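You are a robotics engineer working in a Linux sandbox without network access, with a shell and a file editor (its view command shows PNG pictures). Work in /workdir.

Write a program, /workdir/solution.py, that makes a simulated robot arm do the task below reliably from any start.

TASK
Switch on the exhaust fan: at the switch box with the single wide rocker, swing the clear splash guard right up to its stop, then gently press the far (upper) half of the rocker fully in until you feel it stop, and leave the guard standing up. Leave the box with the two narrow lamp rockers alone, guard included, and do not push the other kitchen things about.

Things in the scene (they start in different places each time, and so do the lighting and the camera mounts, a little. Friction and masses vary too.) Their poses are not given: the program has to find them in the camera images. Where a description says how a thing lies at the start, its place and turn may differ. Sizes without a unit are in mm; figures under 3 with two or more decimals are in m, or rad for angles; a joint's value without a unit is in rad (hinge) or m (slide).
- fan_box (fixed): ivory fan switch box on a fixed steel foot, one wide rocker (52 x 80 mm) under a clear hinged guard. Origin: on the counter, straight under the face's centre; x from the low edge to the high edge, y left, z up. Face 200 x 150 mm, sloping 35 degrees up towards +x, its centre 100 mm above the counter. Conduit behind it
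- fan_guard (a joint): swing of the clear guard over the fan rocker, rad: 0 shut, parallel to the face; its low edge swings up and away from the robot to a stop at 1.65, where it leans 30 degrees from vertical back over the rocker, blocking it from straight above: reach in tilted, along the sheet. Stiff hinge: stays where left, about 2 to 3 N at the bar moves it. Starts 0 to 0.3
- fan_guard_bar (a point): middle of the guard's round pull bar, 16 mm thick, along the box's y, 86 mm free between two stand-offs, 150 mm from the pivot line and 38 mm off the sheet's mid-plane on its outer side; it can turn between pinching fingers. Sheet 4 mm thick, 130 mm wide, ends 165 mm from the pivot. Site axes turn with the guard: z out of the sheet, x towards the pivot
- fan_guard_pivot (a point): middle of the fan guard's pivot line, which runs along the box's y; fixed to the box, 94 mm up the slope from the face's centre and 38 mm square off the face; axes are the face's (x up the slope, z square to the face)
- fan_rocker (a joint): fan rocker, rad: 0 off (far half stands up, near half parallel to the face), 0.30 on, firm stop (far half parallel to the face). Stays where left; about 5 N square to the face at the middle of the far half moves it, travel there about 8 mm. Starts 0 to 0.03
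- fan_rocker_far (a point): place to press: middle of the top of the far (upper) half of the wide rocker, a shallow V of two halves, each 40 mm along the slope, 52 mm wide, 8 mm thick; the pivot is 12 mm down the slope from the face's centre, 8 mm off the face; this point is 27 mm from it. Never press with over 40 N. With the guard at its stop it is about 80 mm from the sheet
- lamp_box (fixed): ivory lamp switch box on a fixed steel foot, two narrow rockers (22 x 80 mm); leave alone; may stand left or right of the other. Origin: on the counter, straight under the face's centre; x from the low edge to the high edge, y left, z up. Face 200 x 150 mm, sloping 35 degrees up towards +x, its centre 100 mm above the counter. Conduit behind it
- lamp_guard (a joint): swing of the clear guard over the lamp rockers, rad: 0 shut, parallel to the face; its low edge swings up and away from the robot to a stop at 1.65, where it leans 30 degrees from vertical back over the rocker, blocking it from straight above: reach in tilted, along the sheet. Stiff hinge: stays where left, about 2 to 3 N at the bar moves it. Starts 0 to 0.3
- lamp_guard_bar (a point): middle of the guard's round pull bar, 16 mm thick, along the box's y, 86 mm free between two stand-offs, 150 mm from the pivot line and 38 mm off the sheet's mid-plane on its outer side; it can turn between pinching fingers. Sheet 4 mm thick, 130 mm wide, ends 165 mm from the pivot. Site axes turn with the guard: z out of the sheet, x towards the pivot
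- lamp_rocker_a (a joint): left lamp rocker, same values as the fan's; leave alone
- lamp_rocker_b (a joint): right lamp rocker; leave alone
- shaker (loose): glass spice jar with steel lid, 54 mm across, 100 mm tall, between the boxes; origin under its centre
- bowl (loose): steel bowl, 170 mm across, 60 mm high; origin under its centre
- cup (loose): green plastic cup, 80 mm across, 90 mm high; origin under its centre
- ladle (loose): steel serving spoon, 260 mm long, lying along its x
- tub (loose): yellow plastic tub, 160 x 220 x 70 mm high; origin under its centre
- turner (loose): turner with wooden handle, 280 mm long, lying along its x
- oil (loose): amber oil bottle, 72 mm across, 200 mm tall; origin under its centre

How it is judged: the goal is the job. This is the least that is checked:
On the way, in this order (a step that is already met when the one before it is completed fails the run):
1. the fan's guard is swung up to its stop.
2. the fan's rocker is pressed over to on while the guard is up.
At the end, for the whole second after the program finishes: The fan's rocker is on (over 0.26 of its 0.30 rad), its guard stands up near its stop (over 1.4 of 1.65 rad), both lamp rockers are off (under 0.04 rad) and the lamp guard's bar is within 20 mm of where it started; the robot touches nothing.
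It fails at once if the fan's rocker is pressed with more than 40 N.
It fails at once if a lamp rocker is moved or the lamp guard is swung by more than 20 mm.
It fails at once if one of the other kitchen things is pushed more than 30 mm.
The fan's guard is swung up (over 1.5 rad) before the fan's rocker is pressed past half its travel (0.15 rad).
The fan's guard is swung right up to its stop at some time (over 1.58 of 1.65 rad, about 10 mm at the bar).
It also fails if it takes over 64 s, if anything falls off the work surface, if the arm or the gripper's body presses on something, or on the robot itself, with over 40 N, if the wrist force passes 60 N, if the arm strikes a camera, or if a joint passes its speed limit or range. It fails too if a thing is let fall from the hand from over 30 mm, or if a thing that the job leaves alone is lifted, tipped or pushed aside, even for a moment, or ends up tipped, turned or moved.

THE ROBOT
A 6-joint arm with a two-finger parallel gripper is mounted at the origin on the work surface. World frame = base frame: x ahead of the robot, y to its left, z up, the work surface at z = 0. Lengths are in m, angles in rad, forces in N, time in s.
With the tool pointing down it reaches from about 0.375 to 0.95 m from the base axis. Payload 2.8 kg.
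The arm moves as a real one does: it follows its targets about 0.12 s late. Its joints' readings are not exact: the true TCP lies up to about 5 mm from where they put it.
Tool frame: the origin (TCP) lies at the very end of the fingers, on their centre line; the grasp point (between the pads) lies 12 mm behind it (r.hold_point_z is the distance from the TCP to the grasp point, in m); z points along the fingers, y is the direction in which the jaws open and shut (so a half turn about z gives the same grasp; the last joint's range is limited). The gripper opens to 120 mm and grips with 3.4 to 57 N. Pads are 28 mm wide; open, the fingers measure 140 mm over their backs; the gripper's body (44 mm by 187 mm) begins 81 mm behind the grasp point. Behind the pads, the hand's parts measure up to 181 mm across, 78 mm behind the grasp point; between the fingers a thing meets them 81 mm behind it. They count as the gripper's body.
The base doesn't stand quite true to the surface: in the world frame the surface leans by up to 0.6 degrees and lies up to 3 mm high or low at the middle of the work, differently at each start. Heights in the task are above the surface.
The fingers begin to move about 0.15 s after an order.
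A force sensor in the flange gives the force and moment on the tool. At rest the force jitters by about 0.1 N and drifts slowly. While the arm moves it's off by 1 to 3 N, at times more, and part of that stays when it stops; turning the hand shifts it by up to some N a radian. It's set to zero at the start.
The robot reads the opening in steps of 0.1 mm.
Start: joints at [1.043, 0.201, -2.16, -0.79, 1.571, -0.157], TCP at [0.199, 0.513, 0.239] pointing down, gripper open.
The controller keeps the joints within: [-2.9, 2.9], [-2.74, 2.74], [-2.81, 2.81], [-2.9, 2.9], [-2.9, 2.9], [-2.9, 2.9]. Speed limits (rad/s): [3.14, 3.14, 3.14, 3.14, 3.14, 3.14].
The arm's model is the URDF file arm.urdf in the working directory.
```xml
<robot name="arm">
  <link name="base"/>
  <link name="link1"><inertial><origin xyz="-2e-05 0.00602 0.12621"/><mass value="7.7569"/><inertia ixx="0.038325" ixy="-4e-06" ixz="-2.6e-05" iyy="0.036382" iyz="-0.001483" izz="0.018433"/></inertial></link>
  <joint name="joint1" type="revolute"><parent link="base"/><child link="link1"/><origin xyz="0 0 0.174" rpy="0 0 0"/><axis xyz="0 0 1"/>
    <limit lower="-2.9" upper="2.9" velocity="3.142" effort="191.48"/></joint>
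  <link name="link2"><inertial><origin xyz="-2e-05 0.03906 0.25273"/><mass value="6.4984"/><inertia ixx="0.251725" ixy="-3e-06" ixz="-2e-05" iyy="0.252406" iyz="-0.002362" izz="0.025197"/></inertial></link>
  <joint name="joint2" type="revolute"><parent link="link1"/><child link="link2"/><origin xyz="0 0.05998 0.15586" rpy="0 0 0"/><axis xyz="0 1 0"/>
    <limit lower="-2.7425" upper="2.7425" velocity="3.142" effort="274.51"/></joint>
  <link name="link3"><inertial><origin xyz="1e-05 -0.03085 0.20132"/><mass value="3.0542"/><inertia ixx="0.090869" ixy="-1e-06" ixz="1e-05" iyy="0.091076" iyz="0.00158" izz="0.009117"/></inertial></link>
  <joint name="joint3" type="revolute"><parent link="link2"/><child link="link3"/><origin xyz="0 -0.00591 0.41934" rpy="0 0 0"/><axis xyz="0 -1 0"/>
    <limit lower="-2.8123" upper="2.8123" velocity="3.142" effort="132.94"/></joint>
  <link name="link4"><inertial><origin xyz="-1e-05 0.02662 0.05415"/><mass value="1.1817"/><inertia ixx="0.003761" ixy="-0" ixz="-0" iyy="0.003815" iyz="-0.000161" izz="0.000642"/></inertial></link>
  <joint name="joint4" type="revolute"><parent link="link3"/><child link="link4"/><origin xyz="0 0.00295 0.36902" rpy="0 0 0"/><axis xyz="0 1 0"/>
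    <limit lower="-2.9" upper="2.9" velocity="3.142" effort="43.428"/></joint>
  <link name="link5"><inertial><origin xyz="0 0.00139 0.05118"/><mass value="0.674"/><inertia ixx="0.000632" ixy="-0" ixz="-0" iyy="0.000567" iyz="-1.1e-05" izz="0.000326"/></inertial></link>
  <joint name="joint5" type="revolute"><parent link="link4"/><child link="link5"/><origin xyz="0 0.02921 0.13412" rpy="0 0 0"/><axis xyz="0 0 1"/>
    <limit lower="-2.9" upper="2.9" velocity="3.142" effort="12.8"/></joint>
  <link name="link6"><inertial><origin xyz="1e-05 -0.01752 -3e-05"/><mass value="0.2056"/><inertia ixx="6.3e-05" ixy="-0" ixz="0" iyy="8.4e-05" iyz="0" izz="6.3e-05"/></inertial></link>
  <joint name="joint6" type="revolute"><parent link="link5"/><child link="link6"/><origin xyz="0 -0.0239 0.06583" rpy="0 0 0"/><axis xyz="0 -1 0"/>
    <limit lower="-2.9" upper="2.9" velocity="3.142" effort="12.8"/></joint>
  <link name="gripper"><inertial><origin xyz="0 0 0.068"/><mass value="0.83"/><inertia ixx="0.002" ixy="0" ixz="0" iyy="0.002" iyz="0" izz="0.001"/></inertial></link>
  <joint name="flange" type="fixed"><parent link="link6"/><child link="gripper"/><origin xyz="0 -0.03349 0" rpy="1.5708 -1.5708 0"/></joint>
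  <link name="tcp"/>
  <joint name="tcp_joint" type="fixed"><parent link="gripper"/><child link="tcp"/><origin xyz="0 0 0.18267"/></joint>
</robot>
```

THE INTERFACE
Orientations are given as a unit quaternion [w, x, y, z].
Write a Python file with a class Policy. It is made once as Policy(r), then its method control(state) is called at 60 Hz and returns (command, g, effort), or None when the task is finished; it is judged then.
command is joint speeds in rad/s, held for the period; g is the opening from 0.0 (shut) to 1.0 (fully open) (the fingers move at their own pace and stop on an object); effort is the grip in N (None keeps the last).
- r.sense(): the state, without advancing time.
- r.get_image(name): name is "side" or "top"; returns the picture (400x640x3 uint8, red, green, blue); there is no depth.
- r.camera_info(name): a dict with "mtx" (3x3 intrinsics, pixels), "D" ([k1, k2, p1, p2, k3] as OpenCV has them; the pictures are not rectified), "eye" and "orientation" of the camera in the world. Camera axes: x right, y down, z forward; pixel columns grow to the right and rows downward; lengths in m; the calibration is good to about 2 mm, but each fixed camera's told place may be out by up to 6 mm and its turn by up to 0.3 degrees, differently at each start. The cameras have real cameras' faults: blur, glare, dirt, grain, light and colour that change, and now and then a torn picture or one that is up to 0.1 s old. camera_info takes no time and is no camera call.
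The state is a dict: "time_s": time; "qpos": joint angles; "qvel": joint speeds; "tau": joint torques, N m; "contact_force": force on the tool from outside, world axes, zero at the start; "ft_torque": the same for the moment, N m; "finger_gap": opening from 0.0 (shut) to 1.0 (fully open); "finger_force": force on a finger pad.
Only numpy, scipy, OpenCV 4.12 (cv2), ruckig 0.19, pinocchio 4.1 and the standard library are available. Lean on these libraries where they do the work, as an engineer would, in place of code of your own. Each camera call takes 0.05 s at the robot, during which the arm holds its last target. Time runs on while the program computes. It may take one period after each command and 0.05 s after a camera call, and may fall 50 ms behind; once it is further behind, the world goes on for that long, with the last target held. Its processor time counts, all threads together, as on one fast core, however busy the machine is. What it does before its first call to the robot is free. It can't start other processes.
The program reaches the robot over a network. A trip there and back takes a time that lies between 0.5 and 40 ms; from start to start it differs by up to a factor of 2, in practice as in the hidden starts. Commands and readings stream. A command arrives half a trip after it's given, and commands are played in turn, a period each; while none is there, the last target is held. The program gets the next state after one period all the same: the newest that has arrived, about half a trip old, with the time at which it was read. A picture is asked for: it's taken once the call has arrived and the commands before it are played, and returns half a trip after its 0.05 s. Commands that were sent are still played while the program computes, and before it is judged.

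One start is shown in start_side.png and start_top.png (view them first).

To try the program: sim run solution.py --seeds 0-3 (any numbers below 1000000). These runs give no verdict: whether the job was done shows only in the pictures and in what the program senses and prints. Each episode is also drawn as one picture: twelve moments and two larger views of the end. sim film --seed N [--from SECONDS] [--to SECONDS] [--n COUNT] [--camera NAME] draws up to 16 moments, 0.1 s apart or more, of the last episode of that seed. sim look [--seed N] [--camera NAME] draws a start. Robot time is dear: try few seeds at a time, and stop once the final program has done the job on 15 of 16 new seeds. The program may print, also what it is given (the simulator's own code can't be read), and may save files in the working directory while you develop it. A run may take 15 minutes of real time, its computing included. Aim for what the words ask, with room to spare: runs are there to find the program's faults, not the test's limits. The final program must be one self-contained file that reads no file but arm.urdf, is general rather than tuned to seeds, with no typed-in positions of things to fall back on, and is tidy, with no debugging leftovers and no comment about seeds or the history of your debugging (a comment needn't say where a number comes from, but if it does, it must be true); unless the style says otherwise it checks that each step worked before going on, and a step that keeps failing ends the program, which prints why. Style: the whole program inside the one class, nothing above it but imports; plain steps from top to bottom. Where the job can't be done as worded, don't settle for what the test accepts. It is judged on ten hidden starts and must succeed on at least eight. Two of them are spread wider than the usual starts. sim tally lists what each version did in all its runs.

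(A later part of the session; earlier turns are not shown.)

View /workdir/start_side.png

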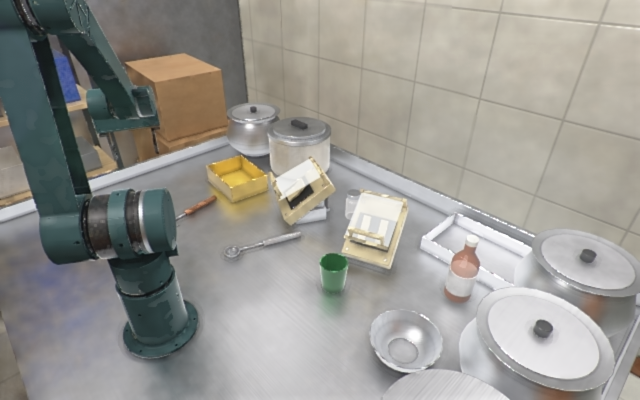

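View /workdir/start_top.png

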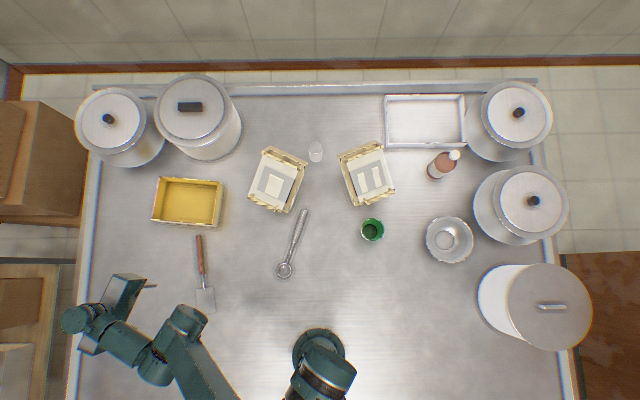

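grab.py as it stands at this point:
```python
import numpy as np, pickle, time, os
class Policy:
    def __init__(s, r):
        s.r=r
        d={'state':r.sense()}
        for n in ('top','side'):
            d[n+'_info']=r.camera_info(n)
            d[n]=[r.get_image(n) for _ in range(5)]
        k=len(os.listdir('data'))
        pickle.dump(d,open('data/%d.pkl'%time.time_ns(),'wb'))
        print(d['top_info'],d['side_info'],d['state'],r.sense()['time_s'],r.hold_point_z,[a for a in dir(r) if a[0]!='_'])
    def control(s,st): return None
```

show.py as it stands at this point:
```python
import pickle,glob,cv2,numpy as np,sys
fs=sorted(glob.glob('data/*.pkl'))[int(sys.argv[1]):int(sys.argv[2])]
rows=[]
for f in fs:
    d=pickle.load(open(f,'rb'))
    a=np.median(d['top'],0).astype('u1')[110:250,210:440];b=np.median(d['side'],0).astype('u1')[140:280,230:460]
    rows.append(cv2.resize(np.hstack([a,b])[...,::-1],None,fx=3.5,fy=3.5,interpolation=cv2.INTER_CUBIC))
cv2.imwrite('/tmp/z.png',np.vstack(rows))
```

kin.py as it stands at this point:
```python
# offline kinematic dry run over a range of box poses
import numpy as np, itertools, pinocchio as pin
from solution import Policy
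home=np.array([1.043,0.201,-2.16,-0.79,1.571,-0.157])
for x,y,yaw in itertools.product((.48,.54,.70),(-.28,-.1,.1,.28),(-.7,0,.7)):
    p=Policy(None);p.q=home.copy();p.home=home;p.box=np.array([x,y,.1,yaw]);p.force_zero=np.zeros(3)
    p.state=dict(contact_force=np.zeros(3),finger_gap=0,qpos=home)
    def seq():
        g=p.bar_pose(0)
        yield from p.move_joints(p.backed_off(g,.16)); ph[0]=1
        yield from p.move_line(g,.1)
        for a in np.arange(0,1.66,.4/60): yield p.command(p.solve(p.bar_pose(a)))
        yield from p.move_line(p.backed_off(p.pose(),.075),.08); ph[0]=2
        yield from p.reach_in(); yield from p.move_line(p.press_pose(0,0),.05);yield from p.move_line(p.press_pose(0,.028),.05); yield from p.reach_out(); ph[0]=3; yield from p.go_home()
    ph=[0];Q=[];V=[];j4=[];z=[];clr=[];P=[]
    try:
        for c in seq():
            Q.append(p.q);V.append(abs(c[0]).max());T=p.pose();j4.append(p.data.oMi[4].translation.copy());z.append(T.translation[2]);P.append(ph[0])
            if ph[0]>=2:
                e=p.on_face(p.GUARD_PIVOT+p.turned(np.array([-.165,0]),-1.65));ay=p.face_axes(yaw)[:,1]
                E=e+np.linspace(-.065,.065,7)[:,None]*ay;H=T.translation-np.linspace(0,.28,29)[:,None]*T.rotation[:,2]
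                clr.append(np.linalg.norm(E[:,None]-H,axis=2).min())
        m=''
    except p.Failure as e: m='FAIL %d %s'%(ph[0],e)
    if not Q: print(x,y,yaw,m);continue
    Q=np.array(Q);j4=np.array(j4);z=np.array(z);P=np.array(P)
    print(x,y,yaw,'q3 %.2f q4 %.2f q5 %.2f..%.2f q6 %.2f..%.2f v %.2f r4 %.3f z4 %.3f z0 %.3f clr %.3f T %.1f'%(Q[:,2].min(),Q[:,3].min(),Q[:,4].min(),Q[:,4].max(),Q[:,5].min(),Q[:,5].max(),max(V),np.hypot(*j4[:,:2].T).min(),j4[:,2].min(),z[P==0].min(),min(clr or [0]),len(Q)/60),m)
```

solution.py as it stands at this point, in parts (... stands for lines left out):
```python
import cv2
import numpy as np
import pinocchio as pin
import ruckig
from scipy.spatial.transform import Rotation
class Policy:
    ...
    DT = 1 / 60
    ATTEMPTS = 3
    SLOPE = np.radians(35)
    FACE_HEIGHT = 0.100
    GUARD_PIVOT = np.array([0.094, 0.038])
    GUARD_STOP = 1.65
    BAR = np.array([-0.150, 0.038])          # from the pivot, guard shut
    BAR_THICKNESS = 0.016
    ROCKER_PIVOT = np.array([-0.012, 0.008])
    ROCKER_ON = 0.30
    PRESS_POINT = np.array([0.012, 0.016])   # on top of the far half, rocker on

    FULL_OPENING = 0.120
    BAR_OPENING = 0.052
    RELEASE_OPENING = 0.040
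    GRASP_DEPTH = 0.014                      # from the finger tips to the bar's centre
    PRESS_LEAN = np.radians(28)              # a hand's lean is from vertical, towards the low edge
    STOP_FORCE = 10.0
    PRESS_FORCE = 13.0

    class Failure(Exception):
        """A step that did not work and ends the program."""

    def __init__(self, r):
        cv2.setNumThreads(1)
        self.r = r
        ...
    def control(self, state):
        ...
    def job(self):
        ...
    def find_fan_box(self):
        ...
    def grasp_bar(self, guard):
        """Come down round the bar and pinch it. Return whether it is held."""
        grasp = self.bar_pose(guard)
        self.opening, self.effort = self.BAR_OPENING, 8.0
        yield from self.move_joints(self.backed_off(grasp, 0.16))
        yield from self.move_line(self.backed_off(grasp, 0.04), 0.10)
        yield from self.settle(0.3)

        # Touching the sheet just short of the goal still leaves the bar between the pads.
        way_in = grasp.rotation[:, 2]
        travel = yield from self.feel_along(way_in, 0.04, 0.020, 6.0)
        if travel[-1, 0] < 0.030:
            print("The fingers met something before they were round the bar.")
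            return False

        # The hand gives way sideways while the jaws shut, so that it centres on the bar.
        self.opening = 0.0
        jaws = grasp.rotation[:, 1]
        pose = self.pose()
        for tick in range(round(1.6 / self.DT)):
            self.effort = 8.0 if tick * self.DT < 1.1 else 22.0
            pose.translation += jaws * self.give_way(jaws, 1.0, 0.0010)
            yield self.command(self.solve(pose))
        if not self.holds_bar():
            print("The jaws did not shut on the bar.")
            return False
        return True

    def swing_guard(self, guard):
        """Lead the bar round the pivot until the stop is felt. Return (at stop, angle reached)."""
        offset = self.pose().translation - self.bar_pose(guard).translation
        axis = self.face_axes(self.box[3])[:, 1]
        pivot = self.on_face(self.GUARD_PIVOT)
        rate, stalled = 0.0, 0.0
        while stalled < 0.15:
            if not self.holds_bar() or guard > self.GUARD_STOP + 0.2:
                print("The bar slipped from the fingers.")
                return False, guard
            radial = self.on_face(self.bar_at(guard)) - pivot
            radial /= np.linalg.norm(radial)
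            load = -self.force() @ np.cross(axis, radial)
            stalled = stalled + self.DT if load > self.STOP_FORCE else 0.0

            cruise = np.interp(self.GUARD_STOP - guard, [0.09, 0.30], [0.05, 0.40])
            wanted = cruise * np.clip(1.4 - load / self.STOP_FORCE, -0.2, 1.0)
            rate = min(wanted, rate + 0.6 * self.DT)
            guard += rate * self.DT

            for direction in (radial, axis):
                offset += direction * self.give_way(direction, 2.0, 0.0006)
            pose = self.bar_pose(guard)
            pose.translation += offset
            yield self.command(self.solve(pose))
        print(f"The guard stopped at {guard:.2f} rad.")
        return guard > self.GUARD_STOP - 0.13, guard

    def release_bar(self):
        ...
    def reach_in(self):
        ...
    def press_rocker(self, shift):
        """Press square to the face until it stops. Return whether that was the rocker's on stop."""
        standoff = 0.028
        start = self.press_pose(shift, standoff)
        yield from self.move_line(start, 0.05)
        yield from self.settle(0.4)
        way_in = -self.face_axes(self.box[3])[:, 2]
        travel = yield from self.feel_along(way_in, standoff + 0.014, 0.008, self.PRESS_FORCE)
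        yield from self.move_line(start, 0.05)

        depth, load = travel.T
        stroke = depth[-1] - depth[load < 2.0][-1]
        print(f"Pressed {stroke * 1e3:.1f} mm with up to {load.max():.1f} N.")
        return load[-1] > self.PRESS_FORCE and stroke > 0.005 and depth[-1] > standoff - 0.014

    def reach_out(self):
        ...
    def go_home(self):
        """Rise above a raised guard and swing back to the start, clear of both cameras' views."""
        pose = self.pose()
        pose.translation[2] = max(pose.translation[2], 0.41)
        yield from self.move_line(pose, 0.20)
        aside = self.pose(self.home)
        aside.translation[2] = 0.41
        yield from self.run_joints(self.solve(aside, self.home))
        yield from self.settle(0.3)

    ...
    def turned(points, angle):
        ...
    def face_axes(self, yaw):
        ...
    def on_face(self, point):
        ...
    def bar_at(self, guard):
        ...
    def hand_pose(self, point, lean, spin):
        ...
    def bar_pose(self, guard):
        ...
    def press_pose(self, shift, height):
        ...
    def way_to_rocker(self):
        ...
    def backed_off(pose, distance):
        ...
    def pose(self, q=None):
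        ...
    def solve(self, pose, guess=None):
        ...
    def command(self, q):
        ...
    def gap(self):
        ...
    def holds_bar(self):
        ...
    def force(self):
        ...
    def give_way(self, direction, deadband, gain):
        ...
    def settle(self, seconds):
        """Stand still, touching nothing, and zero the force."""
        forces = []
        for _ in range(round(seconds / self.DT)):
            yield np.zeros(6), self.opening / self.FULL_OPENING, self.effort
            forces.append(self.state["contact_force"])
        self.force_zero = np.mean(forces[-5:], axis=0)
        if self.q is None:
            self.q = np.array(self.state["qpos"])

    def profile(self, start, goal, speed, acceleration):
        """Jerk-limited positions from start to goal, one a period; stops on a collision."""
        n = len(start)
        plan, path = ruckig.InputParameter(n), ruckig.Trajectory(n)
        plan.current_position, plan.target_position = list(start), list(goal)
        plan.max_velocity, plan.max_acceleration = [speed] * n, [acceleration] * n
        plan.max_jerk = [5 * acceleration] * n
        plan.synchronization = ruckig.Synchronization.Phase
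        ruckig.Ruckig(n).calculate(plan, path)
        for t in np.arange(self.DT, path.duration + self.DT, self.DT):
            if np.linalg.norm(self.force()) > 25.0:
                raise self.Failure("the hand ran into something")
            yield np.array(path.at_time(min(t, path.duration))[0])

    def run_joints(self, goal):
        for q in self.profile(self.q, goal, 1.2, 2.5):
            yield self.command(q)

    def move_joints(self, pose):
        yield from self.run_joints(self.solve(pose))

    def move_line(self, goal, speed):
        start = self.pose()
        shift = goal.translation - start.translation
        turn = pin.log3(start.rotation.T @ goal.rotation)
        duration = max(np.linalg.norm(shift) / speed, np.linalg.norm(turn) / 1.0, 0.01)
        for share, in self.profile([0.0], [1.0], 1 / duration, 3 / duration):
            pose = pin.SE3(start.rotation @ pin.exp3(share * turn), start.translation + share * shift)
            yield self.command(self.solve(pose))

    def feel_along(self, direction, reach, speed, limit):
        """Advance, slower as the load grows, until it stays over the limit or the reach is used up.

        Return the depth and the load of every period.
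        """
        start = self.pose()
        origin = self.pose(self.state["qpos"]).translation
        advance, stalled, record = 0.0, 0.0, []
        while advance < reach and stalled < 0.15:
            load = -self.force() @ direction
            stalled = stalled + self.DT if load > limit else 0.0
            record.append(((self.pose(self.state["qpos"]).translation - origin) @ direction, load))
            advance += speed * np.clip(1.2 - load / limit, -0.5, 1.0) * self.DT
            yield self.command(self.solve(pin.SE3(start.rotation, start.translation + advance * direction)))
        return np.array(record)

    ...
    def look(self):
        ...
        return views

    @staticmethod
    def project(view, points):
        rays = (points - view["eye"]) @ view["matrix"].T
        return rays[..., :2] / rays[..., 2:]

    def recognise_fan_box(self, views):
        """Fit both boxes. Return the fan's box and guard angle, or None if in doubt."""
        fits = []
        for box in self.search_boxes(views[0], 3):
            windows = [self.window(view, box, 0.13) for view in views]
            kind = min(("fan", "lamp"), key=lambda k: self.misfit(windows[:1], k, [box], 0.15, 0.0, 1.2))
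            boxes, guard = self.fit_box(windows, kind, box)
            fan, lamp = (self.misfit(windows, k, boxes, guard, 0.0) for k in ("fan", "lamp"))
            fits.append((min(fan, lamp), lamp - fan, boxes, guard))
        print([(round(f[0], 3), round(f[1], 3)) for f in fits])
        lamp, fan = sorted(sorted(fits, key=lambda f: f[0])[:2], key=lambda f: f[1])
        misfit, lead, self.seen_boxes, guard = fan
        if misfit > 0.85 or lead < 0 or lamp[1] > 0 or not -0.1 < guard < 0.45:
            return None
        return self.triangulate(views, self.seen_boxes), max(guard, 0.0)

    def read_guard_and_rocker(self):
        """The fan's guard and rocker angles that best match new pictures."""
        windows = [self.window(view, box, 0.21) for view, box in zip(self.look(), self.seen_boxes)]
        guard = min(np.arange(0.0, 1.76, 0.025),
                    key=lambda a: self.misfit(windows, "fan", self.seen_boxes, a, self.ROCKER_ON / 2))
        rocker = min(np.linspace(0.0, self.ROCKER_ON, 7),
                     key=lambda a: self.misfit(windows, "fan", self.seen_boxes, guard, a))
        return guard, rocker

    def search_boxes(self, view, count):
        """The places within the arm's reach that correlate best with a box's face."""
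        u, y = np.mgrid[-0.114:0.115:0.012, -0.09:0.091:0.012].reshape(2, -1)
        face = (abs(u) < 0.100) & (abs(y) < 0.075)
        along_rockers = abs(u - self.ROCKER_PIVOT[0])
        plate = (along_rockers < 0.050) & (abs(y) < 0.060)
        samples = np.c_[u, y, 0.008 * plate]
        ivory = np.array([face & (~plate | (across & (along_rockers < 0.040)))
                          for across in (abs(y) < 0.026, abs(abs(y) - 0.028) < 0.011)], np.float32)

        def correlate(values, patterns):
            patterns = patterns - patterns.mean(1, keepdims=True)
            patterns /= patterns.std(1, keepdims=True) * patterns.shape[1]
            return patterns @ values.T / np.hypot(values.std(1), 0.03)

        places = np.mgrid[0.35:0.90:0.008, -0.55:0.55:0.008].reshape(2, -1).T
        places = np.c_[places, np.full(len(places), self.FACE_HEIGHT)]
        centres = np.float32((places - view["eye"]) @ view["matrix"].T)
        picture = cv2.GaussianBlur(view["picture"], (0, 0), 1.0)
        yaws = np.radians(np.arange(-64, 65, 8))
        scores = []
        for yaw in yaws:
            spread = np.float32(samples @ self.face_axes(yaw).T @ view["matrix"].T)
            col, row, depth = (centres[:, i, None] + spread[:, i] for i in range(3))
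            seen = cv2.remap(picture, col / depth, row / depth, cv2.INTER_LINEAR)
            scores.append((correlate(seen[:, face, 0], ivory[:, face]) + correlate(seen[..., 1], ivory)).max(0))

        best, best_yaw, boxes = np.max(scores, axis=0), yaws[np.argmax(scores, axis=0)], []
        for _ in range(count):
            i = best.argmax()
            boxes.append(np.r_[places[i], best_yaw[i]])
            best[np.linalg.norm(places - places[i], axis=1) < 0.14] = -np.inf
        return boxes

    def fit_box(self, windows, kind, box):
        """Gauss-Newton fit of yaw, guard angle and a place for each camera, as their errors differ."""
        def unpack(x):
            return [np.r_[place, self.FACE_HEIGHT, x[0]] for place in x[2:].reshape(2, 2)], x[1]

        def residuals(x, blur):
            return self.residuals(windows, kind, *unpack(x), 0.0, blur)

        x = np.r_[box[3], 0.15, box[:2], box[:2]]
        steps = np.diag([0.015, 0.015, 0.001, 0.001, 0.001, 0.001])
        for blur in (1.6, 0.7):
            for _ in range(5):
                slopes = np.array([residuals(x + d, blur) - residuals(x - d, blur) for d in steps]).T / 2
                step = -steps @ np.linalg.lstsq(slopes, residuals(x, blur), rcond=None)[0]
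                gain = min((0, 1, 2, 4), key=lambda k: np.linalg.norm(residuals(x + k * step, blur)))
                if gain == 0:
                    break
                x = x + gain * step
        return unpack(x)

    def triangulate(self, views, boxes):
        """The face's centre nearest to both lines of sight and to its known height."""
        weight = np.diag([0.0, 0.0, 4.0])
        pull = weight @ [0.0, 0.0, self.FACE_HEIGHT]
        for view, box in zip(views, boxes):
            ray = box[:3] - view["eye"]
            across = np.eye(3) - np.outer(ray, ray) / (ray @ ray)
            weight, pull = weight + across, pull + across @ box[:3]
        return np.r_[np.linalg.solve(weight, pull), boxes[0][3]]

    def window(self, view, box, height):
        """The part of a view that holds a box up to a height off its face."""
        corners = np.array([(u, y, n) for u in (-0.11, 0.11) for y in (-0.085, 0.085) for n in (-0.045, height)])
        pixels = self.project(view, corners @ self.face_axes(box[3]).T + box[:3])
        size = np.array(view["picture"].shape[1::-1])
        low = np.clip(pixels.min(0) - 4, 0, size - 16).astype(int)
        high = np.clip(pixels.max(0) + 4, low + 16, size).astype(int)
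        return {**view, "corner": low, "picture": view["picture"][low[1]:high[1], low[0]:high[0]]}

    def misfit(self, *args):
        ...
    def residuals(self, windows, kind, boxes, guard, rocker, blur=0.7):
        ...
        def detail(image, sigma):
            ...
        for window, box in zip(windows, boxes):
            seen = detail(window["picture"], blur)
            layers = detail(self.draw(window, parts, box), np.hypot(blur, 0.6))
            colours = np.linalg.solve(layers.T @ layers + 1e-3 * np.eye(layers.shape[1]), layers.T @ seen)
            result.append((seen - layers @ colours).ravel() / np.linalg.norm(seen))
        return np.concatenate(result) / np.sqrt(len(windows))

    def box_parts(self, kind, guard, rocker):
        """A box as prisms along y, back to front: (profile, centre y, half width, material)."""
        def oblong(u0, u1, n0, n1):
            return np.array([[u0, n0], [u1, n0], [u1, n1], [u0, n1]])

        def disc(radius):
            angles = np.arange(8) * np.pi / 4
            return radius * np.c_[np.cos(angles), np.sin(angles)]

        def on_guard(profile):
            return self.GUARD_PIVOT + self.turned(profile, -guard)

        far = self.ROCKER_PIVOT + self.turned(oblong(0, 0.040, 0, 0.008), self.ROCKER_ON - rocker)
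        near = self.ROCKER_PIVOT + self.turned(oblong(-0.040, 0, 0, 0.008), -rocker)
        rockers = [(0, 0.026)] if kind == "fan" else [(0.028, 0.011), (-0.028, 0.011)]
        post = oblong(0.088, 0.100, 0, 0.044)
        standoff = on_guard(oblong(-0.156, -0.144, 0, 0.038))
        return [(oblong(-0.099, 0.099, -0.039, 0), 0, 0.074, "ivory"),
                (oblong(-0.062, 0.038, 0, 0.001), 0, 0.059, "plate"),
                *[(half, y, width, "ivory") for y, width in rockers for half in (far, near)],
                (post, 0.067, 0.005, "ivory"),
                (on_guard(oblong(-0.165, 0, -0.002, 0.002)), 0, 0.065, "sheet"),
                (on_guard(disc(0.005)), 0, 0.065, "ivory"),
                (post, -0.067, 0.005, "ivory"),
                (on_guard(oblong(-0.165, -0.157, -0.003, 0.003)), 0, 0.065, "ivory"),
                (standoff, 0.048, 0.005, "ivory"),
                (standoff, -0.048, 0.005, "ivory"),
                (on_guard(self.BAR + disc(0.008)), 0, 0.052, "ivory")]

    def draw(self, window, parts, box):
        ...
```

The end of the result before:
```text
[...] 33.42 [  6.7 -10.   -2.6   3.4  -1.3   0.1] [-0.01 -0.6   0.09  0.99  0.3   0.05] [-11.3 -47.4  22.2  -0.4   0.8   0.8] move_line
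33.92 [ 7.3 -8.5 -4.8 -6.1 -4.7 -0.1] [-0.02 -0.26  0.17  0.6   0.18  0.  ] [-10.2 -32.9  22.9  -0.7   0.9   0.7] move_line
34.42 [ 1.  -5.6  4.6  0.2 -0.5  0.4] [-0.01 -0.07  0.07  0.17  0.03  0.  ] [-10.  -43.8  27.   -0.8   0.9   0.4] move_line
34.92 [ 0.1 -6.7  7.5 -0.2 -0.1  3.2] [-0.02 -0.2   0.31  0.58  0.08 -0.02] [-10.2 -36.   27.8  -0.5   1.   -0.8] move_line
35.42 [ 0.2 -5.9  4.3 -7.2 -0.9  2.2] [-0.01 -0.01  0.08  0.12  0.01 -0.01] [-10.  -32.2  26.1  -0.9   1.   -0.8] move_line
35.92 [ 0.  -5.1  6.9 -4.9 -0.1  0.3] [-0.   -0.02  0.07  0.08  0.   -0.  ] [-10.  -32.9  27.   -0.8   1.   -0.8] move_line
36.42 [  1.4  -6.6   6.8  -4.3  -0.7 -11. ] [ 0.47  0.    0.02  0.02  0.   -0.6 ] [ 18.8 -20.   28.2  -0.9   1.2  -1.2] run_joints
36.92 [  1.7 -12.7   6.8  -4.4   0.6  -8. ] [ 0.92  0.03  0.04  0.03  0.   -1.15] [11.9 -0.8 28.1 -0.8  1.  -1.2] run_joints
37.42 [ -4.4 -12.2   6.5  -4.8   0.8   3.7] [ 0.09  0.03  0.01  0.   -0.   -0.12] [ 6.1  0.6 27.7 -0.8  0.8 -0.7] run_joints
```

```bash
cd /workdir; python3 - <<'E'
s=open('solution.py').read()
def rep(a,b):
    global s
    assert s.count(a)==1,a
    s=s.replace(a,b)
rep('''    STOP_FORCE = 10.0
    PRESS_FORCE = 13.0
''','''    STOP_FORCE = 7.0                         # over the hinge's drag
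    PRESS_FORCE = 12.0
''')
rep('''        yield from self.move_joints(self.backed_off(grasp, 0.16))
        yield from self.move_line(self.backed_off(grasp, 0.04), 0.10)
        yield from self.settle(0.3)
''','''        yield from self.move_joints(self.solve(self.backed_off(grasp, 0.16)))
        yield from self.move_exactly(self.backed_off(grasp, 0.04), 0.12)
''')
rep('''        rate, stalled = 0.0, 0.0
        while stalled < 0.15:''','''        rate, drag, stalled = 0.0, 3.0, 0.0
        while stalled < 0.2:''')
rep('''            load = -self.force() @ np.cross(axis, radial)
            stalled = stalled + self.DT if load > self.STOP_FORCE else 0.0
''','''            load = -self.force() @ np.cross(axis, radial)
            if guard < self.GUARD_STOP - 0.15:
                drag += (min(load, 12.0) - drag) * self.DT / 0.3
            load -= drag
            stalled = stalled + self.DT if load > self.STOP_FORCE else 0.0
''')
rep('np.clip(1.4 - load / self.STOP_FORCE, -0.2, 1.0)','np.clip(1.3 - load / self.STOP_FORCE, -0.2, 1.0)')
rep('''        yield from self.move_line(start, 0.05)
        yield from self.settle(0.4)
''','''        yield from self.move_exactly(start, 0.05)
''')
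rep('depth[load < 2.0][-1]','depth[load < 1.5][-1]')
rep("yield from self.run_joints(self.solve(aside","yield from self.move_joints(self.solve(aside")
rep('''        """Stand still, touching nothing, and zero the force."""''','''        """Stand still, touching nothing; zero the force and take the joint readings as the targets."""''')
rep('''        if self.q is None:
            self.q = np.array(self.state["qpos"])
''','''        self.q = np.array(self.state["qpos"])
''')
rep('''            if np.linalg.norm(self.force()) > 25.0:
''','''            # The sensor's zero shifts as the hand turns, so only a sudden force counts.
            self.force_zero += self.force() * self.DT / 0.5
            if np.linalg.norm(self.force()) > 25.0:
''')
rep('''    def run_joints(self, goal):''','''    def move_joints(self, goal):''')
rep('''    def move_joints(self, pose):
        yield from self.run_joints(self.solve(pose))

''','')
rep('''    def feel_along(''','''    def move_exactly(self, goal, speed):
        """Move, then take out what the joint readings say is left."""
        for _ in range(2):
            yield from self.move_line(goal, speed)
            yield from self.settle(0.3)

    def feel_along(''')
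rep('''np.linalg.norm(turn) / 1.0, 0.01)''','''np.linalg.norm(turn) / 1.0, 0.1)''')
open('solution.py','w').write(s)
E
sed -i 's/p.move_joints(p.backed_off(g,.16))/p.move_joints(p.solve(p.backed_off(g,.16)))/' kin.py
sed -i '/print(/d' grab.py; sim run grab.py --seeds 4-19 | grep -c ran
cat > off.py <<'E'
import pickle,glob,time,numpy as np,sys
from solution import Policy
np.set_printoptions(suppress=True,linewidth=200,precision=4)
class R:
    def __init__(s,d): s.d=d;s.i=0
    def camera_info(s,n): return s.d[n+'_info']
    def get_image(s,n): s.i+=1; return s.d[n][s.i%5]
for i,f in enumerate(sorted(glob.glob('data/*.pkl'))):
    p=Policy(R(pickle.load(open(f,'rb'))));t=time.time();o=p.recognise_fan_box(p.look())
    print(i,o and (o[0],round(o[1],3)),((p.seen_boxes[0]-p.seen_boxes[1])[:2]*1e3).round(1),np.round(p.read_guard_and_rocker(),3),round(time.time()-t,1))
E
OMP_NUM_THREADS=1 python3 off.py | sed 's/np.float64//g'
```

```text
16
[((0.404), (-0.121)), ((0.676), (0.082)), ((0.9), (0.006))]
0 (array([ 0.5791,  0.1901,  0.0994, -0.4804]), (0.293)) [8.5 5.6] [0.3 0. ] 3.4
[((0.522), (-0.093)), ((0.51), (0.081)), ((0.96), (0.006))]
1 (array([ 0.5551, -0.1822,  0.0992, -0.4658]), (0.207)) [ 0.9 11.4] [0.2  0.05] 3.9
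[((0.57), (-0.095)), ((0.581), (0.089)), ((0.986), (0.0))]
2 (array([ 0.6423,  0.1085,  0.1001, -0.0333]), (0.125)) [ 1.4 -1.7] [0.125 0.05 ] 3.5
[((0.407), (0.103)), ((0.585), (-0.128)), ((0.955), (0.003))]
3 (array([ 0.6109, -0.2309,  0.1005, -0.1175]), (0.199)) [-5.9 -4.5] [0.2  0.05] 3.0
[((0.54), (0.104)), ((0.644), (-0.09)), ((0.977), (-0.002))]
4 (array([ 0.5996, -0.1856,  0.1002, -0.3066]), (0.034)) [-1.  -2.9] [0.3 0. ] 3.2
[((0.465), (0.035)), ((0.942), (0.006)), ((0.964), (-0.005))]
5 None [ -5.7 -10. ] [0.   0.05] 3.9
[((0.936), (0.014)), ((0.586), (0.055)), ((0.968), (0.001))]
6 None [-1.6  2.3] [0.2  0.05] 3.6
[((0.572), (0.072)), ((0.601), (-0.094)), ((0.965), (0.001))]
7 (array([ 0.6234, -0.1477,  0.1006,  0.186 ]), (0.136)) [-0.8 -8.3] [0.125 0.05 ] 3.4
[((0.34), (-0.117)), ((0.589), (0.11)), ((0.953), (0.0))]
8 (array([ 0.5567,  0.242 ,  0.0996, -0.1242]), (0.116)) [3.  5.6] [0.125 0.   ] 3.3
[((0.393), (0.113)), ((0.63), (-0.077)), ((0.89), (0.002))]
9 (array([ 0.5304, -0.2183,  0.0995,  0.1672]), (0.129)) [13.3 -1.3] [0.125 0.   ] 3.8
[((0.495), (0.076)), ((0.543), (-0.114)), ((0.98), (0.001))]
10 (array([ 0.521 , -0.2097,  0.1009,  0.1832]), (0.063)) [-7.  -8.9] [0.05 0.  ] 3.6
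[((0.461), (-0.134)), ((0.598), (0.09)), ((0.922), (-0.001))]
11 (array([ 0.5901,  0.2263,  0.1007, -0.4862]), (0.155)) [-9.  -7.3] [0.15 0.  ] 3.5
[((0.495), (0.13)), ((0.506), (-0.168)), ((0.853), (0.009))]
12 (array([ 0.6155, -0.1863,  0.099 , -0.329 ]), (0.148)) [11.7  8.1] [0.15 0.  ] 4.0
[((0.381), (0.129)), ((0.614), (-0.068)), ((0.977), (0.001))]
13 (array([0.6226, 0.0339, 0.1002, 0.1753]), (0.035)) [-0.6 -3.5] [0.025 0.   ] 3.4
[((0.505), (-0.087)), ((0.502), (0.1)), ((0.945), (0.003))]
14 (array([ 0.4803,  0.1967,  0.0996, -0.1563]), (0.104)) [1.8 5.7] [0.1 0. ] 3.9
[((0.414), (-0.094)), ((0.626), (0.098)), ((0.952), (0.006))]
15 (array([ 0.5321,  0.2668,  0.0997, -0.1051]), (0.275)) [1.3 4.6] [0.275 0.   ] 3.2
[((0.495), (-0.103)), ((0.412), (0.087)), ((0.873), (0.002))]
16 (array([ 0.6573,  0.0391,  0.1001, -0.4483]), (0.01)) [-6.   1.7] [0.   0.05] 3.8
[((0.445), (-0.225)), ((0.466), (0.085)), ((0.954), (0.002))]
17 (array([ 0.6082, -0.219 ,  0.101 ,  0.3845]), (0.082)) [-13.1  -7.5] [0.075 0.05 ] 3.9
[((0.95), (0.009)), ((0.981), (0.0)), ((0.986), (0.001))]
18 None [-18.2 -17.2] [1.675 0.   ] 3.8
[((0.534), (-0.124)), ((0.564), (0.092)), ((0.929), (0.001))]
19 (array([ 0.586 , -0.1055,  0.1   , -0.1569]), (0.066)) [-2.1  1. ] [0.075 0.   ] 3.7
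```

```bash
cd /workdir; cat > show.py <<'E'
import pickle,glob,cv2,numpy as np,sys
fs=sorted(glob.glob('data/*.pkl'))
rows=[]
for i in sys.argv[1:]:
    d=pickle.load(open(fs[int(i)],'rb'))
    a=np.median(d['top'],0).astype('u1')[110:250,200:450];b=np.median(d['side'],0).astype('u1')[140:280,220:470]
    rows.append(cv2.resize(np.hstack([a,b])[...,::-1],None,fx=3.5,fy=3.5,interpolation=cv2.INTER_CUBIC))
cv2.imwrite('/tmp/z.png',np.vstack(rows))
E
python3 show.py 4 5 6 18
```

View /tmp/z.png

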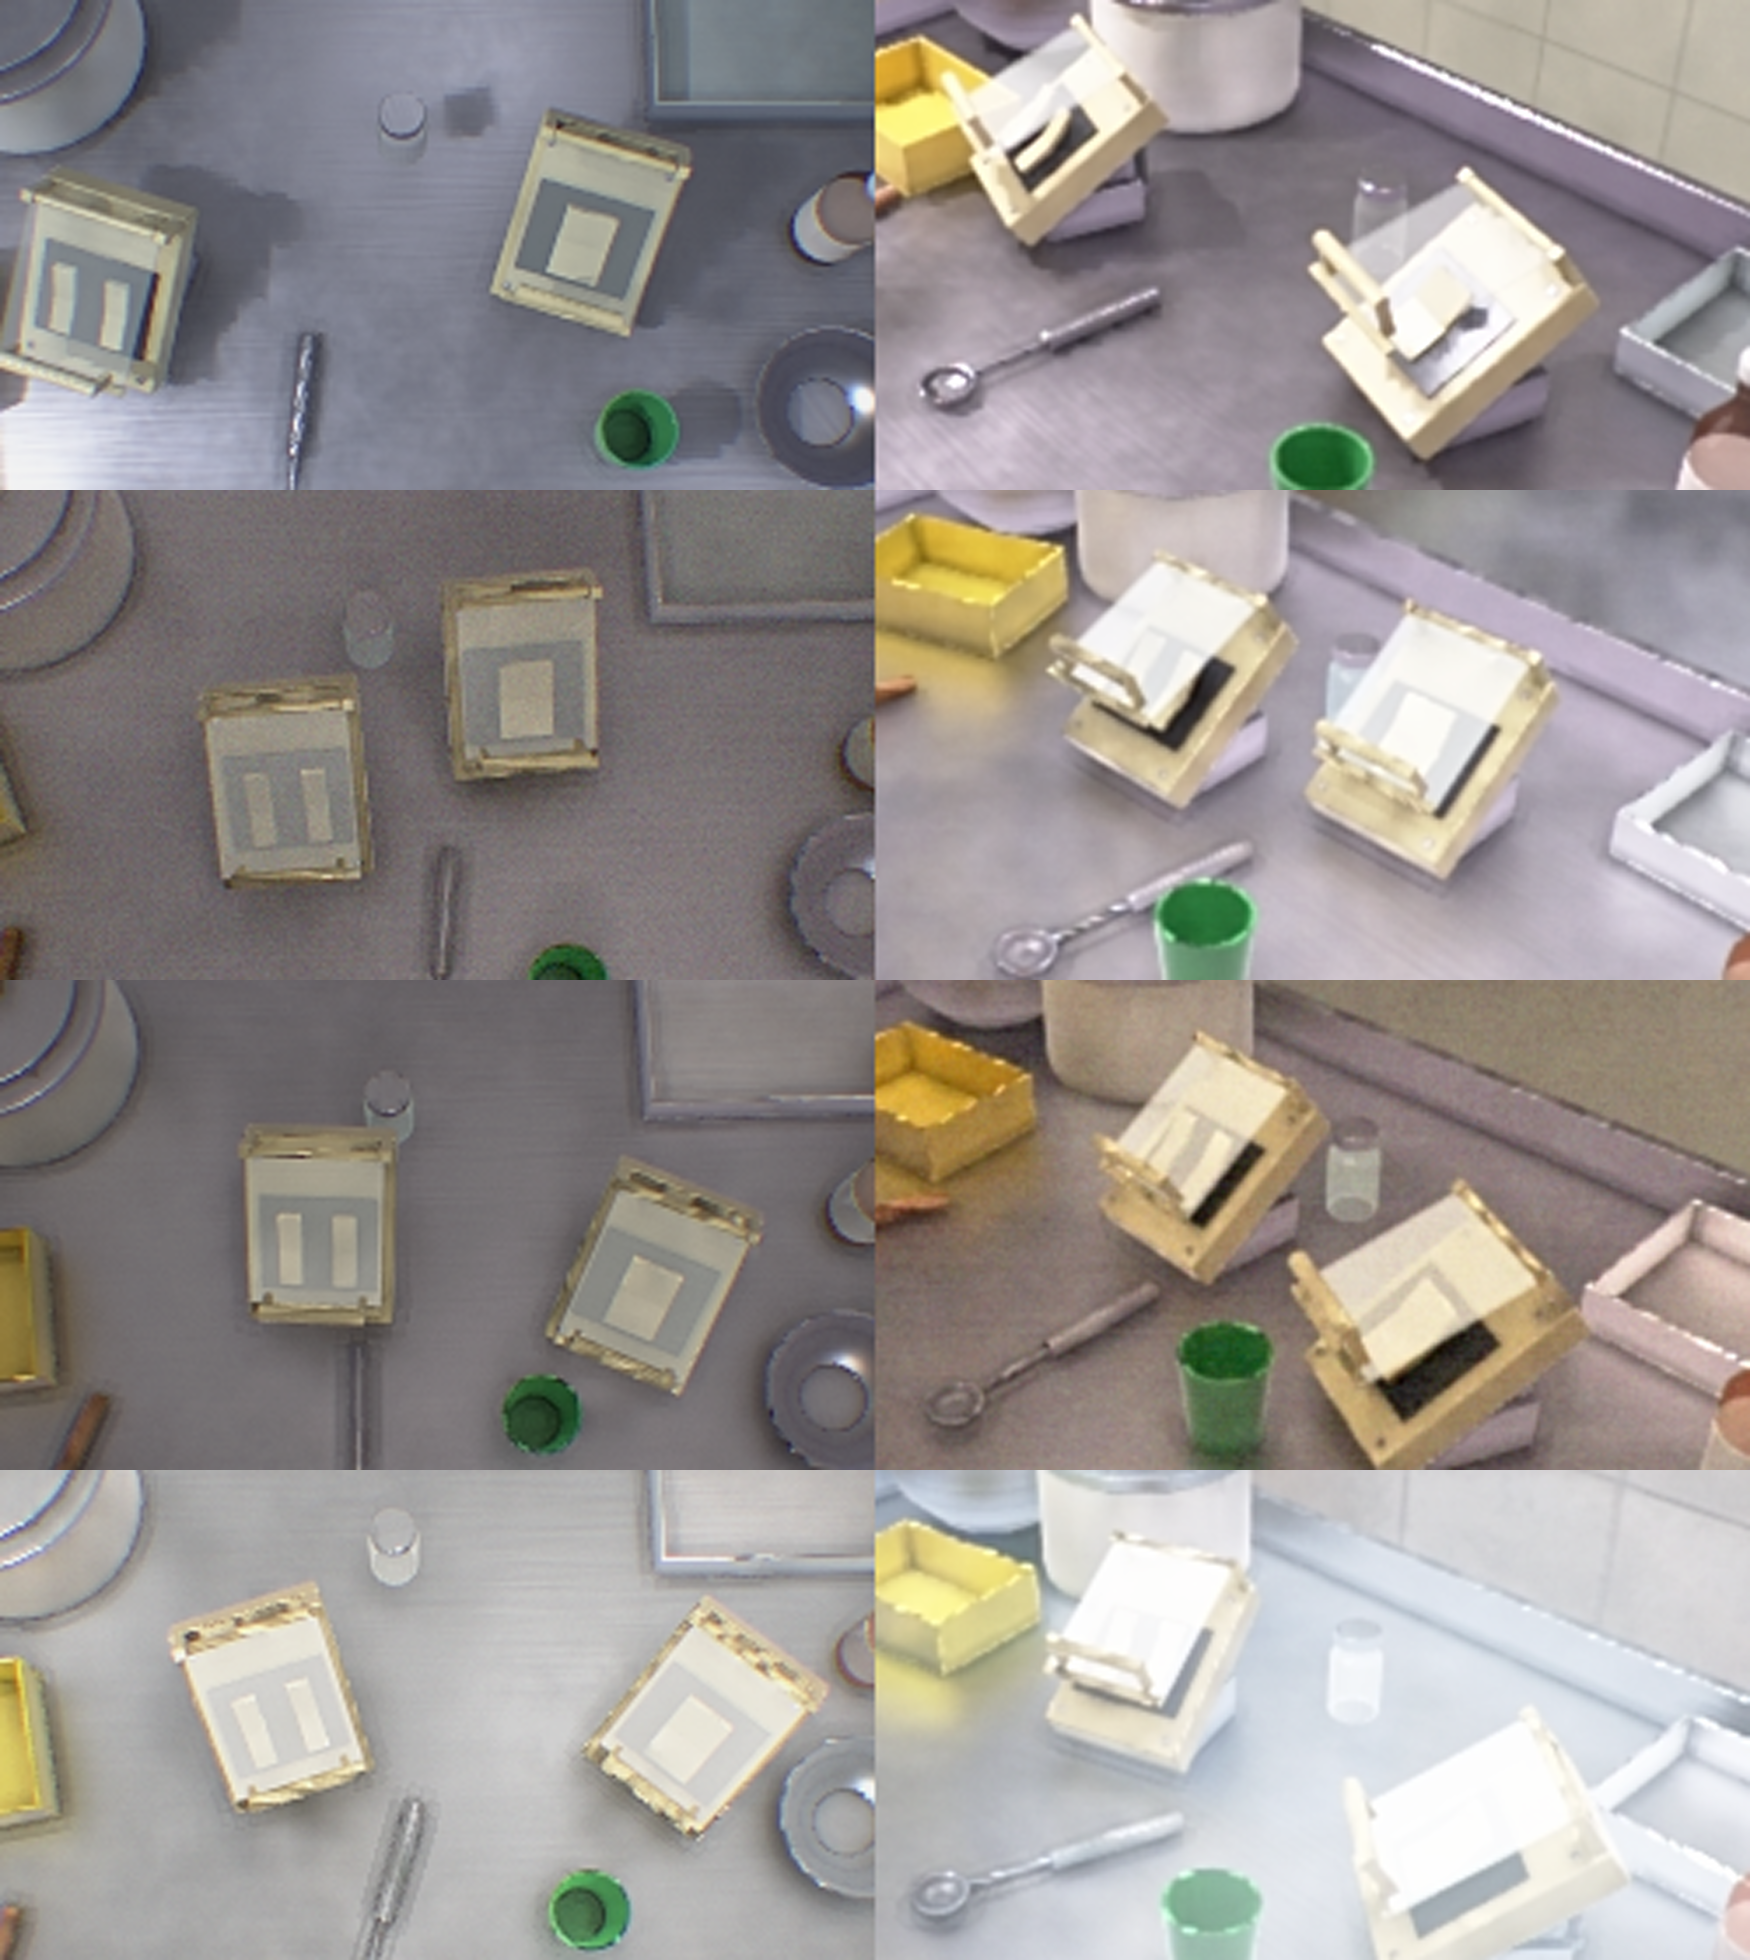

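```bash
cd /workdir; python3 - <<'E'
s=open('solution.py').read()
def between(a,b,new):
    global s
    i=s.index(a);j=s.index(b,i);s=s[:i]+new+s[j:]
between('    def recognise_fan_box','    def read_guard_and','''    def recognise_fan_box(self, views):
        """Fit both boxes. Return the fan's box and guard angle, or None if in doubt."""
        candidates = []
        for box in self.search_boxes(views[0], 10):
            top = [self.window(views[0], box, 0.13)]
            misfit, kind = min((self.misfit(top, k, [box], a, 0.0), k) for k in ("fan", "lamp") for a in (0.07, 0.22))
            candidates.append((misfit, kind, box))
        print([round(float(c[0]), 2) for c in candidates])

        fits = []
        for _, kind, box in sorted(candidates, key=lambda c: c[0])[:2]:
            windows = [self.window(view, box, 0.13) for view in views]
            boxes, guard = self.fit_box(windows, kind, box)
            fan, lamp = (self.misfit(windows, k, boxes, guard, 0.0) for k in ("fan", "lamp"))
            fits.append((lamp - fan, fan, boxes, guard))
        print([(round(float(f[0]), 3), round(float(f[1]), 3)) for f in fits])

        other, (lead, misfit, self.seen_boxes, guard) = sorted(fits, key=lambda f: f[0])
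        if misfit > 0.85 or lead < 0.01 or lead - other[0] < 0.03:
            return None
        return self.triangulate(views, self.seen_boxes), np.clip(guard, 0.0, 0.4)

''')
between('    def search_boxes','        def correlate','''    def search_boxes(self, view, count):
        """The places in the arm's reach that best match rockers on a dark plate, in an ivory outline."""
        u, y = np.mgrid[-0.114:0.127:0.012, -0.09:0.091:0.012].reshape(2, -1)
        face = (abs(u) < 0.100) & (abs(y) < 0.075)
        inner = (abs(u - 0.006) < 0.062) & (abs(y) < 0.050)
        rim = (abs(u) > 0.085) | (abs(y) > 0.060)
        along_rockers = abs(u - self.ROCKER_PIVOT[0])
        plate = (along_rockers < 0.050) & (abs(y) < 0.060)
        samples = np.c_[u, y, 0.012 * plate]
        rockers = np.float32([~plate | (across & (along_rockers < 0.040))
                              for across in (abs(y) < 0.026, abs(abs(y) - 0.028) < 0.011)])[:, inner]
        outline = np.float32([face[rim]])

''')
s=s.replace('''            scores.append((correlate(seen[:, face, 0], ivory[:, face]) + correlate(seen[..., 1], ivory)).max(0))
''','''            score = correlate(seen[:, inner, 0], rockers) + correlate(seen[:, inner, 1], rockers)
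            scores.append((score + correlate(seen[:, rim, 1], outline)).max(0))
''').replace("values.std(1), 0.03)","values.std(1), 0.015)").replace("axis=1) < 0.14]","axis=1) < 0.10]")
between('    def fit_box','    def triangulate','''    def fit_box(self, windows, kind, box):
        """Fit yaw, guard angle and a place for each camera, as their calibration errors differ."""
        def unpack(x):
            return [np.r_[place, self.FACE_HEIGHT, x[0]] for place in x[2:].reshape(2, 2)], x[1]

        def residuals(x):
            return self.residuals(windows, kind, *unpack(x), 0.0)

        def best(options):
            return min(options, key=lambda x: np.linalg.norm(residuals(x)))

        x = np.r_[box[3], 0.15, box[:2], box[:2]]
        side_shifts = np.mgrid[-0.018:0.019:0.006, -0.018:0.019:0.006].reshape(2, -1).T
        x = best(np.r_[x[:4], x[4:] + shift] for shift in side_shifts)
        steps = np.diag([0.015, 0.015, 0.001, 0.001, 0.001, 0.001])
        for _ in range(2):
            x = best(np.r_[x[0], guard, x[2:]] for guard in np.arange(0.0, 0.36, 0.025))
            for _ in range(3):
                slopes = np.array([residuals(x + d) - residuals(x - d) for d in steps]).T / 2
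                step = -steps @ np.linalg.lstsq(slopes, residuals(x), rcond=None)[0]
                x = best(x + gain * step for gain in (0, 1, 2, 4))
        return unpack(x)

''')
between('        return {**view, "corner"','    def box_parts','''        picture = view["picture"][low[1]:high[1], low[0]:high[0]]

        # Strong edges are weighted down, so that clutter and glare do not outvote faint ones.
        detail = self.detail(picture, 0.8)
        energy = cv2.GaussianBlur(np.sum(detail ** 2, axis=2), (0, 0), 3.0)
        weight = 1 / np.sqrt(energy + np.median(energy) + 1e-6)[..., None]
        weight /= np.linalg.norm(weight * detail)
        return {**view, "corner": low, "weight": weight, "picture": weight * detail}

    @staticmethod
    def detail(image, blur):
        image = cv2.GaussianBlur(image, (0, 0), blur)
        return image - cv2.GaussianBlur(image, (0, 0), 3.0)

    def misfit(self, *args):
        """The share of the pictures' detail that the model leaves unexplained."""
        return np.sum(self.residuals(*args) ** 2)

    def residuals(self, windows, kind, boxes, guard, rocker):
        """Picture minus model. Colours and shading are fitted, so the light may vary."""
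        parts, result = self.box_parts(kind, guard, rocker), []
        for window, box in zip(windows, boxes):
            seen = window["picture"].reshape(-1, 2)
            layers = window["weight"] * self.detail(self.draw(window, parts, box), 1.0)
            layers = np.float64(layers).reshape(len(seen), -1)
            gram = layers.T @ layers
            colours = np.linalg.solve(gram + (1e-5 * gram.trace() + 1e-9) * np.eye(len(gram)), layers.T @ seen)
            result.append((seen - layers @ colours).ravel())
        return np.concatenate(result) / np.sqrt(len(windows))

''')
open('solution.py','w').write(s)
E
OMP_NUM_THREADS=1 python3 off.py | paste - - -
```

```text
[0.38, 0.71, 0.98, 0.98, 0.99, 0.99, 0.91, 0.99, 0.99, 1.0]	[(-0.112, 0.539), (0.089, 0.676)]	0 (array([ 0.5794,  0.1904,  0.0995, -0.4753]), np.float64(0.299)) [8.  4.9] [0.3 0. ] 3.3
[0.44, 0.61, 1.0, 0.98, 0.99, 0.99, 0.99, 0.99, 0.95, 0.99]	[(-0.088, 0.654), (0.099, 0.532)]	1 (array([ 0.5548, -0.1824,  0.0991, -0.4656]), np.float64(0.208)) [ 0.8 11.6] [0.2 0.1] 3.4
[0.51, 0.46, 0.92, 0.97, 1.0, 0.99, 0.99, 0.99, 1.0, 0.99]	[(-0.099, 0.667), (0.102, 0.59)]	2 (array([ 0.6426,  0.1084,  0.1001, -0.0344]), np.float64(0.125)) [ 1.3 -1.7] [0.125 0.05 ] 3.2
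[0.46, 0.61, 0.99, 0.99, 0.91, 0.99, 0.99, 0.99, 0.98, 0.99]	[(0.112, 0.472), (-0.093, 0.722)]	3 (array([ 0.6112, -0.2307,  0.1006, -0.1183]), np.float64(0.2)) [-6.2 -4.9] [0.2  0.05] 3.4
[0.52, 0.67, 0.99, 0.99, 0.99, 0.99, 0.99, 0.99, 0.98, 0.91]	[(0.121, 0.5), (-0.069, 0.778)]	4 (array([ 0.5998, -0.1858,  0.1002, -0.3041]), np.float64(0.306)) [-0.7 -3. ] [0.3 0. ] 3.4
[0.59, 0.62, 0.99, 0.99, 1.0, 0.98, 1.0, 0.99, 0.98, 0.97]	[(0.064, 0.516), (-0.066, 0.594)]	5 (array([ 0.6573, -0.1182,  0.1009,  0.0726]), np.float64(0.0)) [ -6.2 -10.3] [0.   0.05] 3.2
[0.54, 0.44, 0.98, 0.99, 0.99, 1.0, 0.99, 1.0, 0.98, 0.98]	[(-0.066, 0.525), (0.061, 0.59)]	6 (array([ 0.5439, -0.245 ,  0.0999, -0.4379]), np.float64(0.21)) [-2.1  2.3] [0.225 0.05 ] 3.3
[0.6, 0.62, 0.99, 0.99, 0.93, 0.97, 0.99, 0.98, 0.99, 1.0]	[(0.1, 0.554), (-0.086, 0.748)]	7 (array([ 0.6235, -0.1474,  0.1006,  0.1897]), np.float64(0.135)) [-0.5 -8.1] [0.125 0.1  ] 3.0
[0.37, 0.51, 0.99, 0.99, 0.99, 0.99, 0.98, 0.99, 0.99, 0.98]	[(-0.126, 0.52), (0.106, 0.622)]	8 (array([ 0.5566,  0.2418,  0.0995, -0.1246]), np.float64(0.125)) [3.6 6.6] [0.125 0.   ] 3.2
[0.41, 0.64, 0.98, 0.94, 0.97, 0.99, 0.98, 0.97, 0.99, 1.0]	[(0.125, 0.463), (-0.08, 0.702)]	9 (array([ 0.5303, -0.2185,  0.0995,  0.1695]), np.float64(0.125)) [13.3 -1.2] [0.125 0.   ] 3.2
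[0.47, 0.61, 0.96, 0.99, 1.0, 0.99, 0.99, 0.99, 1.0, 0.99]	[(0.107, 0.492), (-0.084, 0.681)]	10 (array([ 0.5208, -0.2099,  0.1009,  0.1839]), np.float64(0.064)) [-7.5 -8.9] [0.05 0.  ] 3.6
[0.57, 0.68, 0.93, 0.98, 0.9, 0.99, 1.0, 1.0, 0.99, 0.98]	[(-0.094, 0.637), (0.077, 0.688)]	11 (array([ 0.5896,  0.2257,  0.1007, -0.4862]), np.float64(0.158)) [-9.2 -7.4] [0.15 0.  ] 3.1
[0.56, 0.49, 0.97, 0.98, 0.99, 0.99, 0.99, 0.99, 1.0, 0.98]	[(-0.118, 0.673), (0.127, 0.541)]	12 (array([ 0.6154, -0.1861,  0.099 , -0.3296]), np.float64(0.145)) [11.9  8.1] [0.15 0.  ] 3.1
[0.33, 0.65, 0.99, 1.0, 0.99, 0.98, 0.99, 0.99, 1.0, 0.99]	[(0.148, 0.426), (-0.086, 0.687)]	13 (array([0.6228, 0.0337, 0.1002, 0.1729]), np.float64(0.033)) [-1.  -3.1] [0.05 0.  ] 3.1
[0.63, 0.52, 0.91, 0.99, 0.99, 0.99, 0.98, 0.94, 0.99, 0.98]	[(0.101, 0.55), (-0.098, 0.604)]	14 (array([ 0.4803,  0.1967,  0.0996, -0.1563]), np.float64(0.1)) [1.9 5.9] [0.1  0.05] 2.9
[0.52, 0.58, 0.99, 0.89, 0.99, 0.94, 0.99, 0.98, 0.98, 1.0]	[(-0.105, 0.546), (0.093, 0.664)]	15 (array([ 0.532 ,  0.2667,  0.0997, -0.1057]), np.float64(0.272)) [1.9 5.3] [0.275 0.05 ] 3.2
[0.44, 0.39, 0.99, 0.98, 1.0, 0.97, 0.97, 0.99, 0.97, 0.9]	[(-0.106, 0.613), (0.118, 0.509)]	16 (array([ 0.6567,  0.0392,  0.1   , -0.4523]), np.float64(0.0)) [-6.2  2.8] [0.   0.05] 3.2
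[0.59, 0.58, 0.99, 0.99, 0.99, 1.0, 0.98, 0.99, 0.99, 0.99]	[(-0.116, 0.665), (0.107, 0.502)]	17 (array([ 0.6083, -0.2192,  0.1011,  0.3812]), np.float64(0.075)) [-13.6  -7.9] [0.075 0.05 ] 3.1
[0.7, 0.53, 0.99, 1.0, 0.99, 1.0, 1.0, 0.99, 0.99, 0.99]	[(-0.038, 0.578), (0.031, 0.635)]	18 (array([ 0.5618, -0.2812,  0.1004, -0.698 ]), np.float64(0.026)) [-2.1 -4.5] [0.025 0.3  ] 3.2
[0.62, 0.62, 0.98, 0.99, 0.99, 0.99, 0.98, 0.99, 0.98, 0.96]	[(-0.118, 0.695), (0.112, 0.546)]	19 (array([ 0.5859, -0.1056,  0.1   , -0.164 ]), np.float64(0.063)) [-2.3  1.9] [0.05 0.  ] 2.8
```

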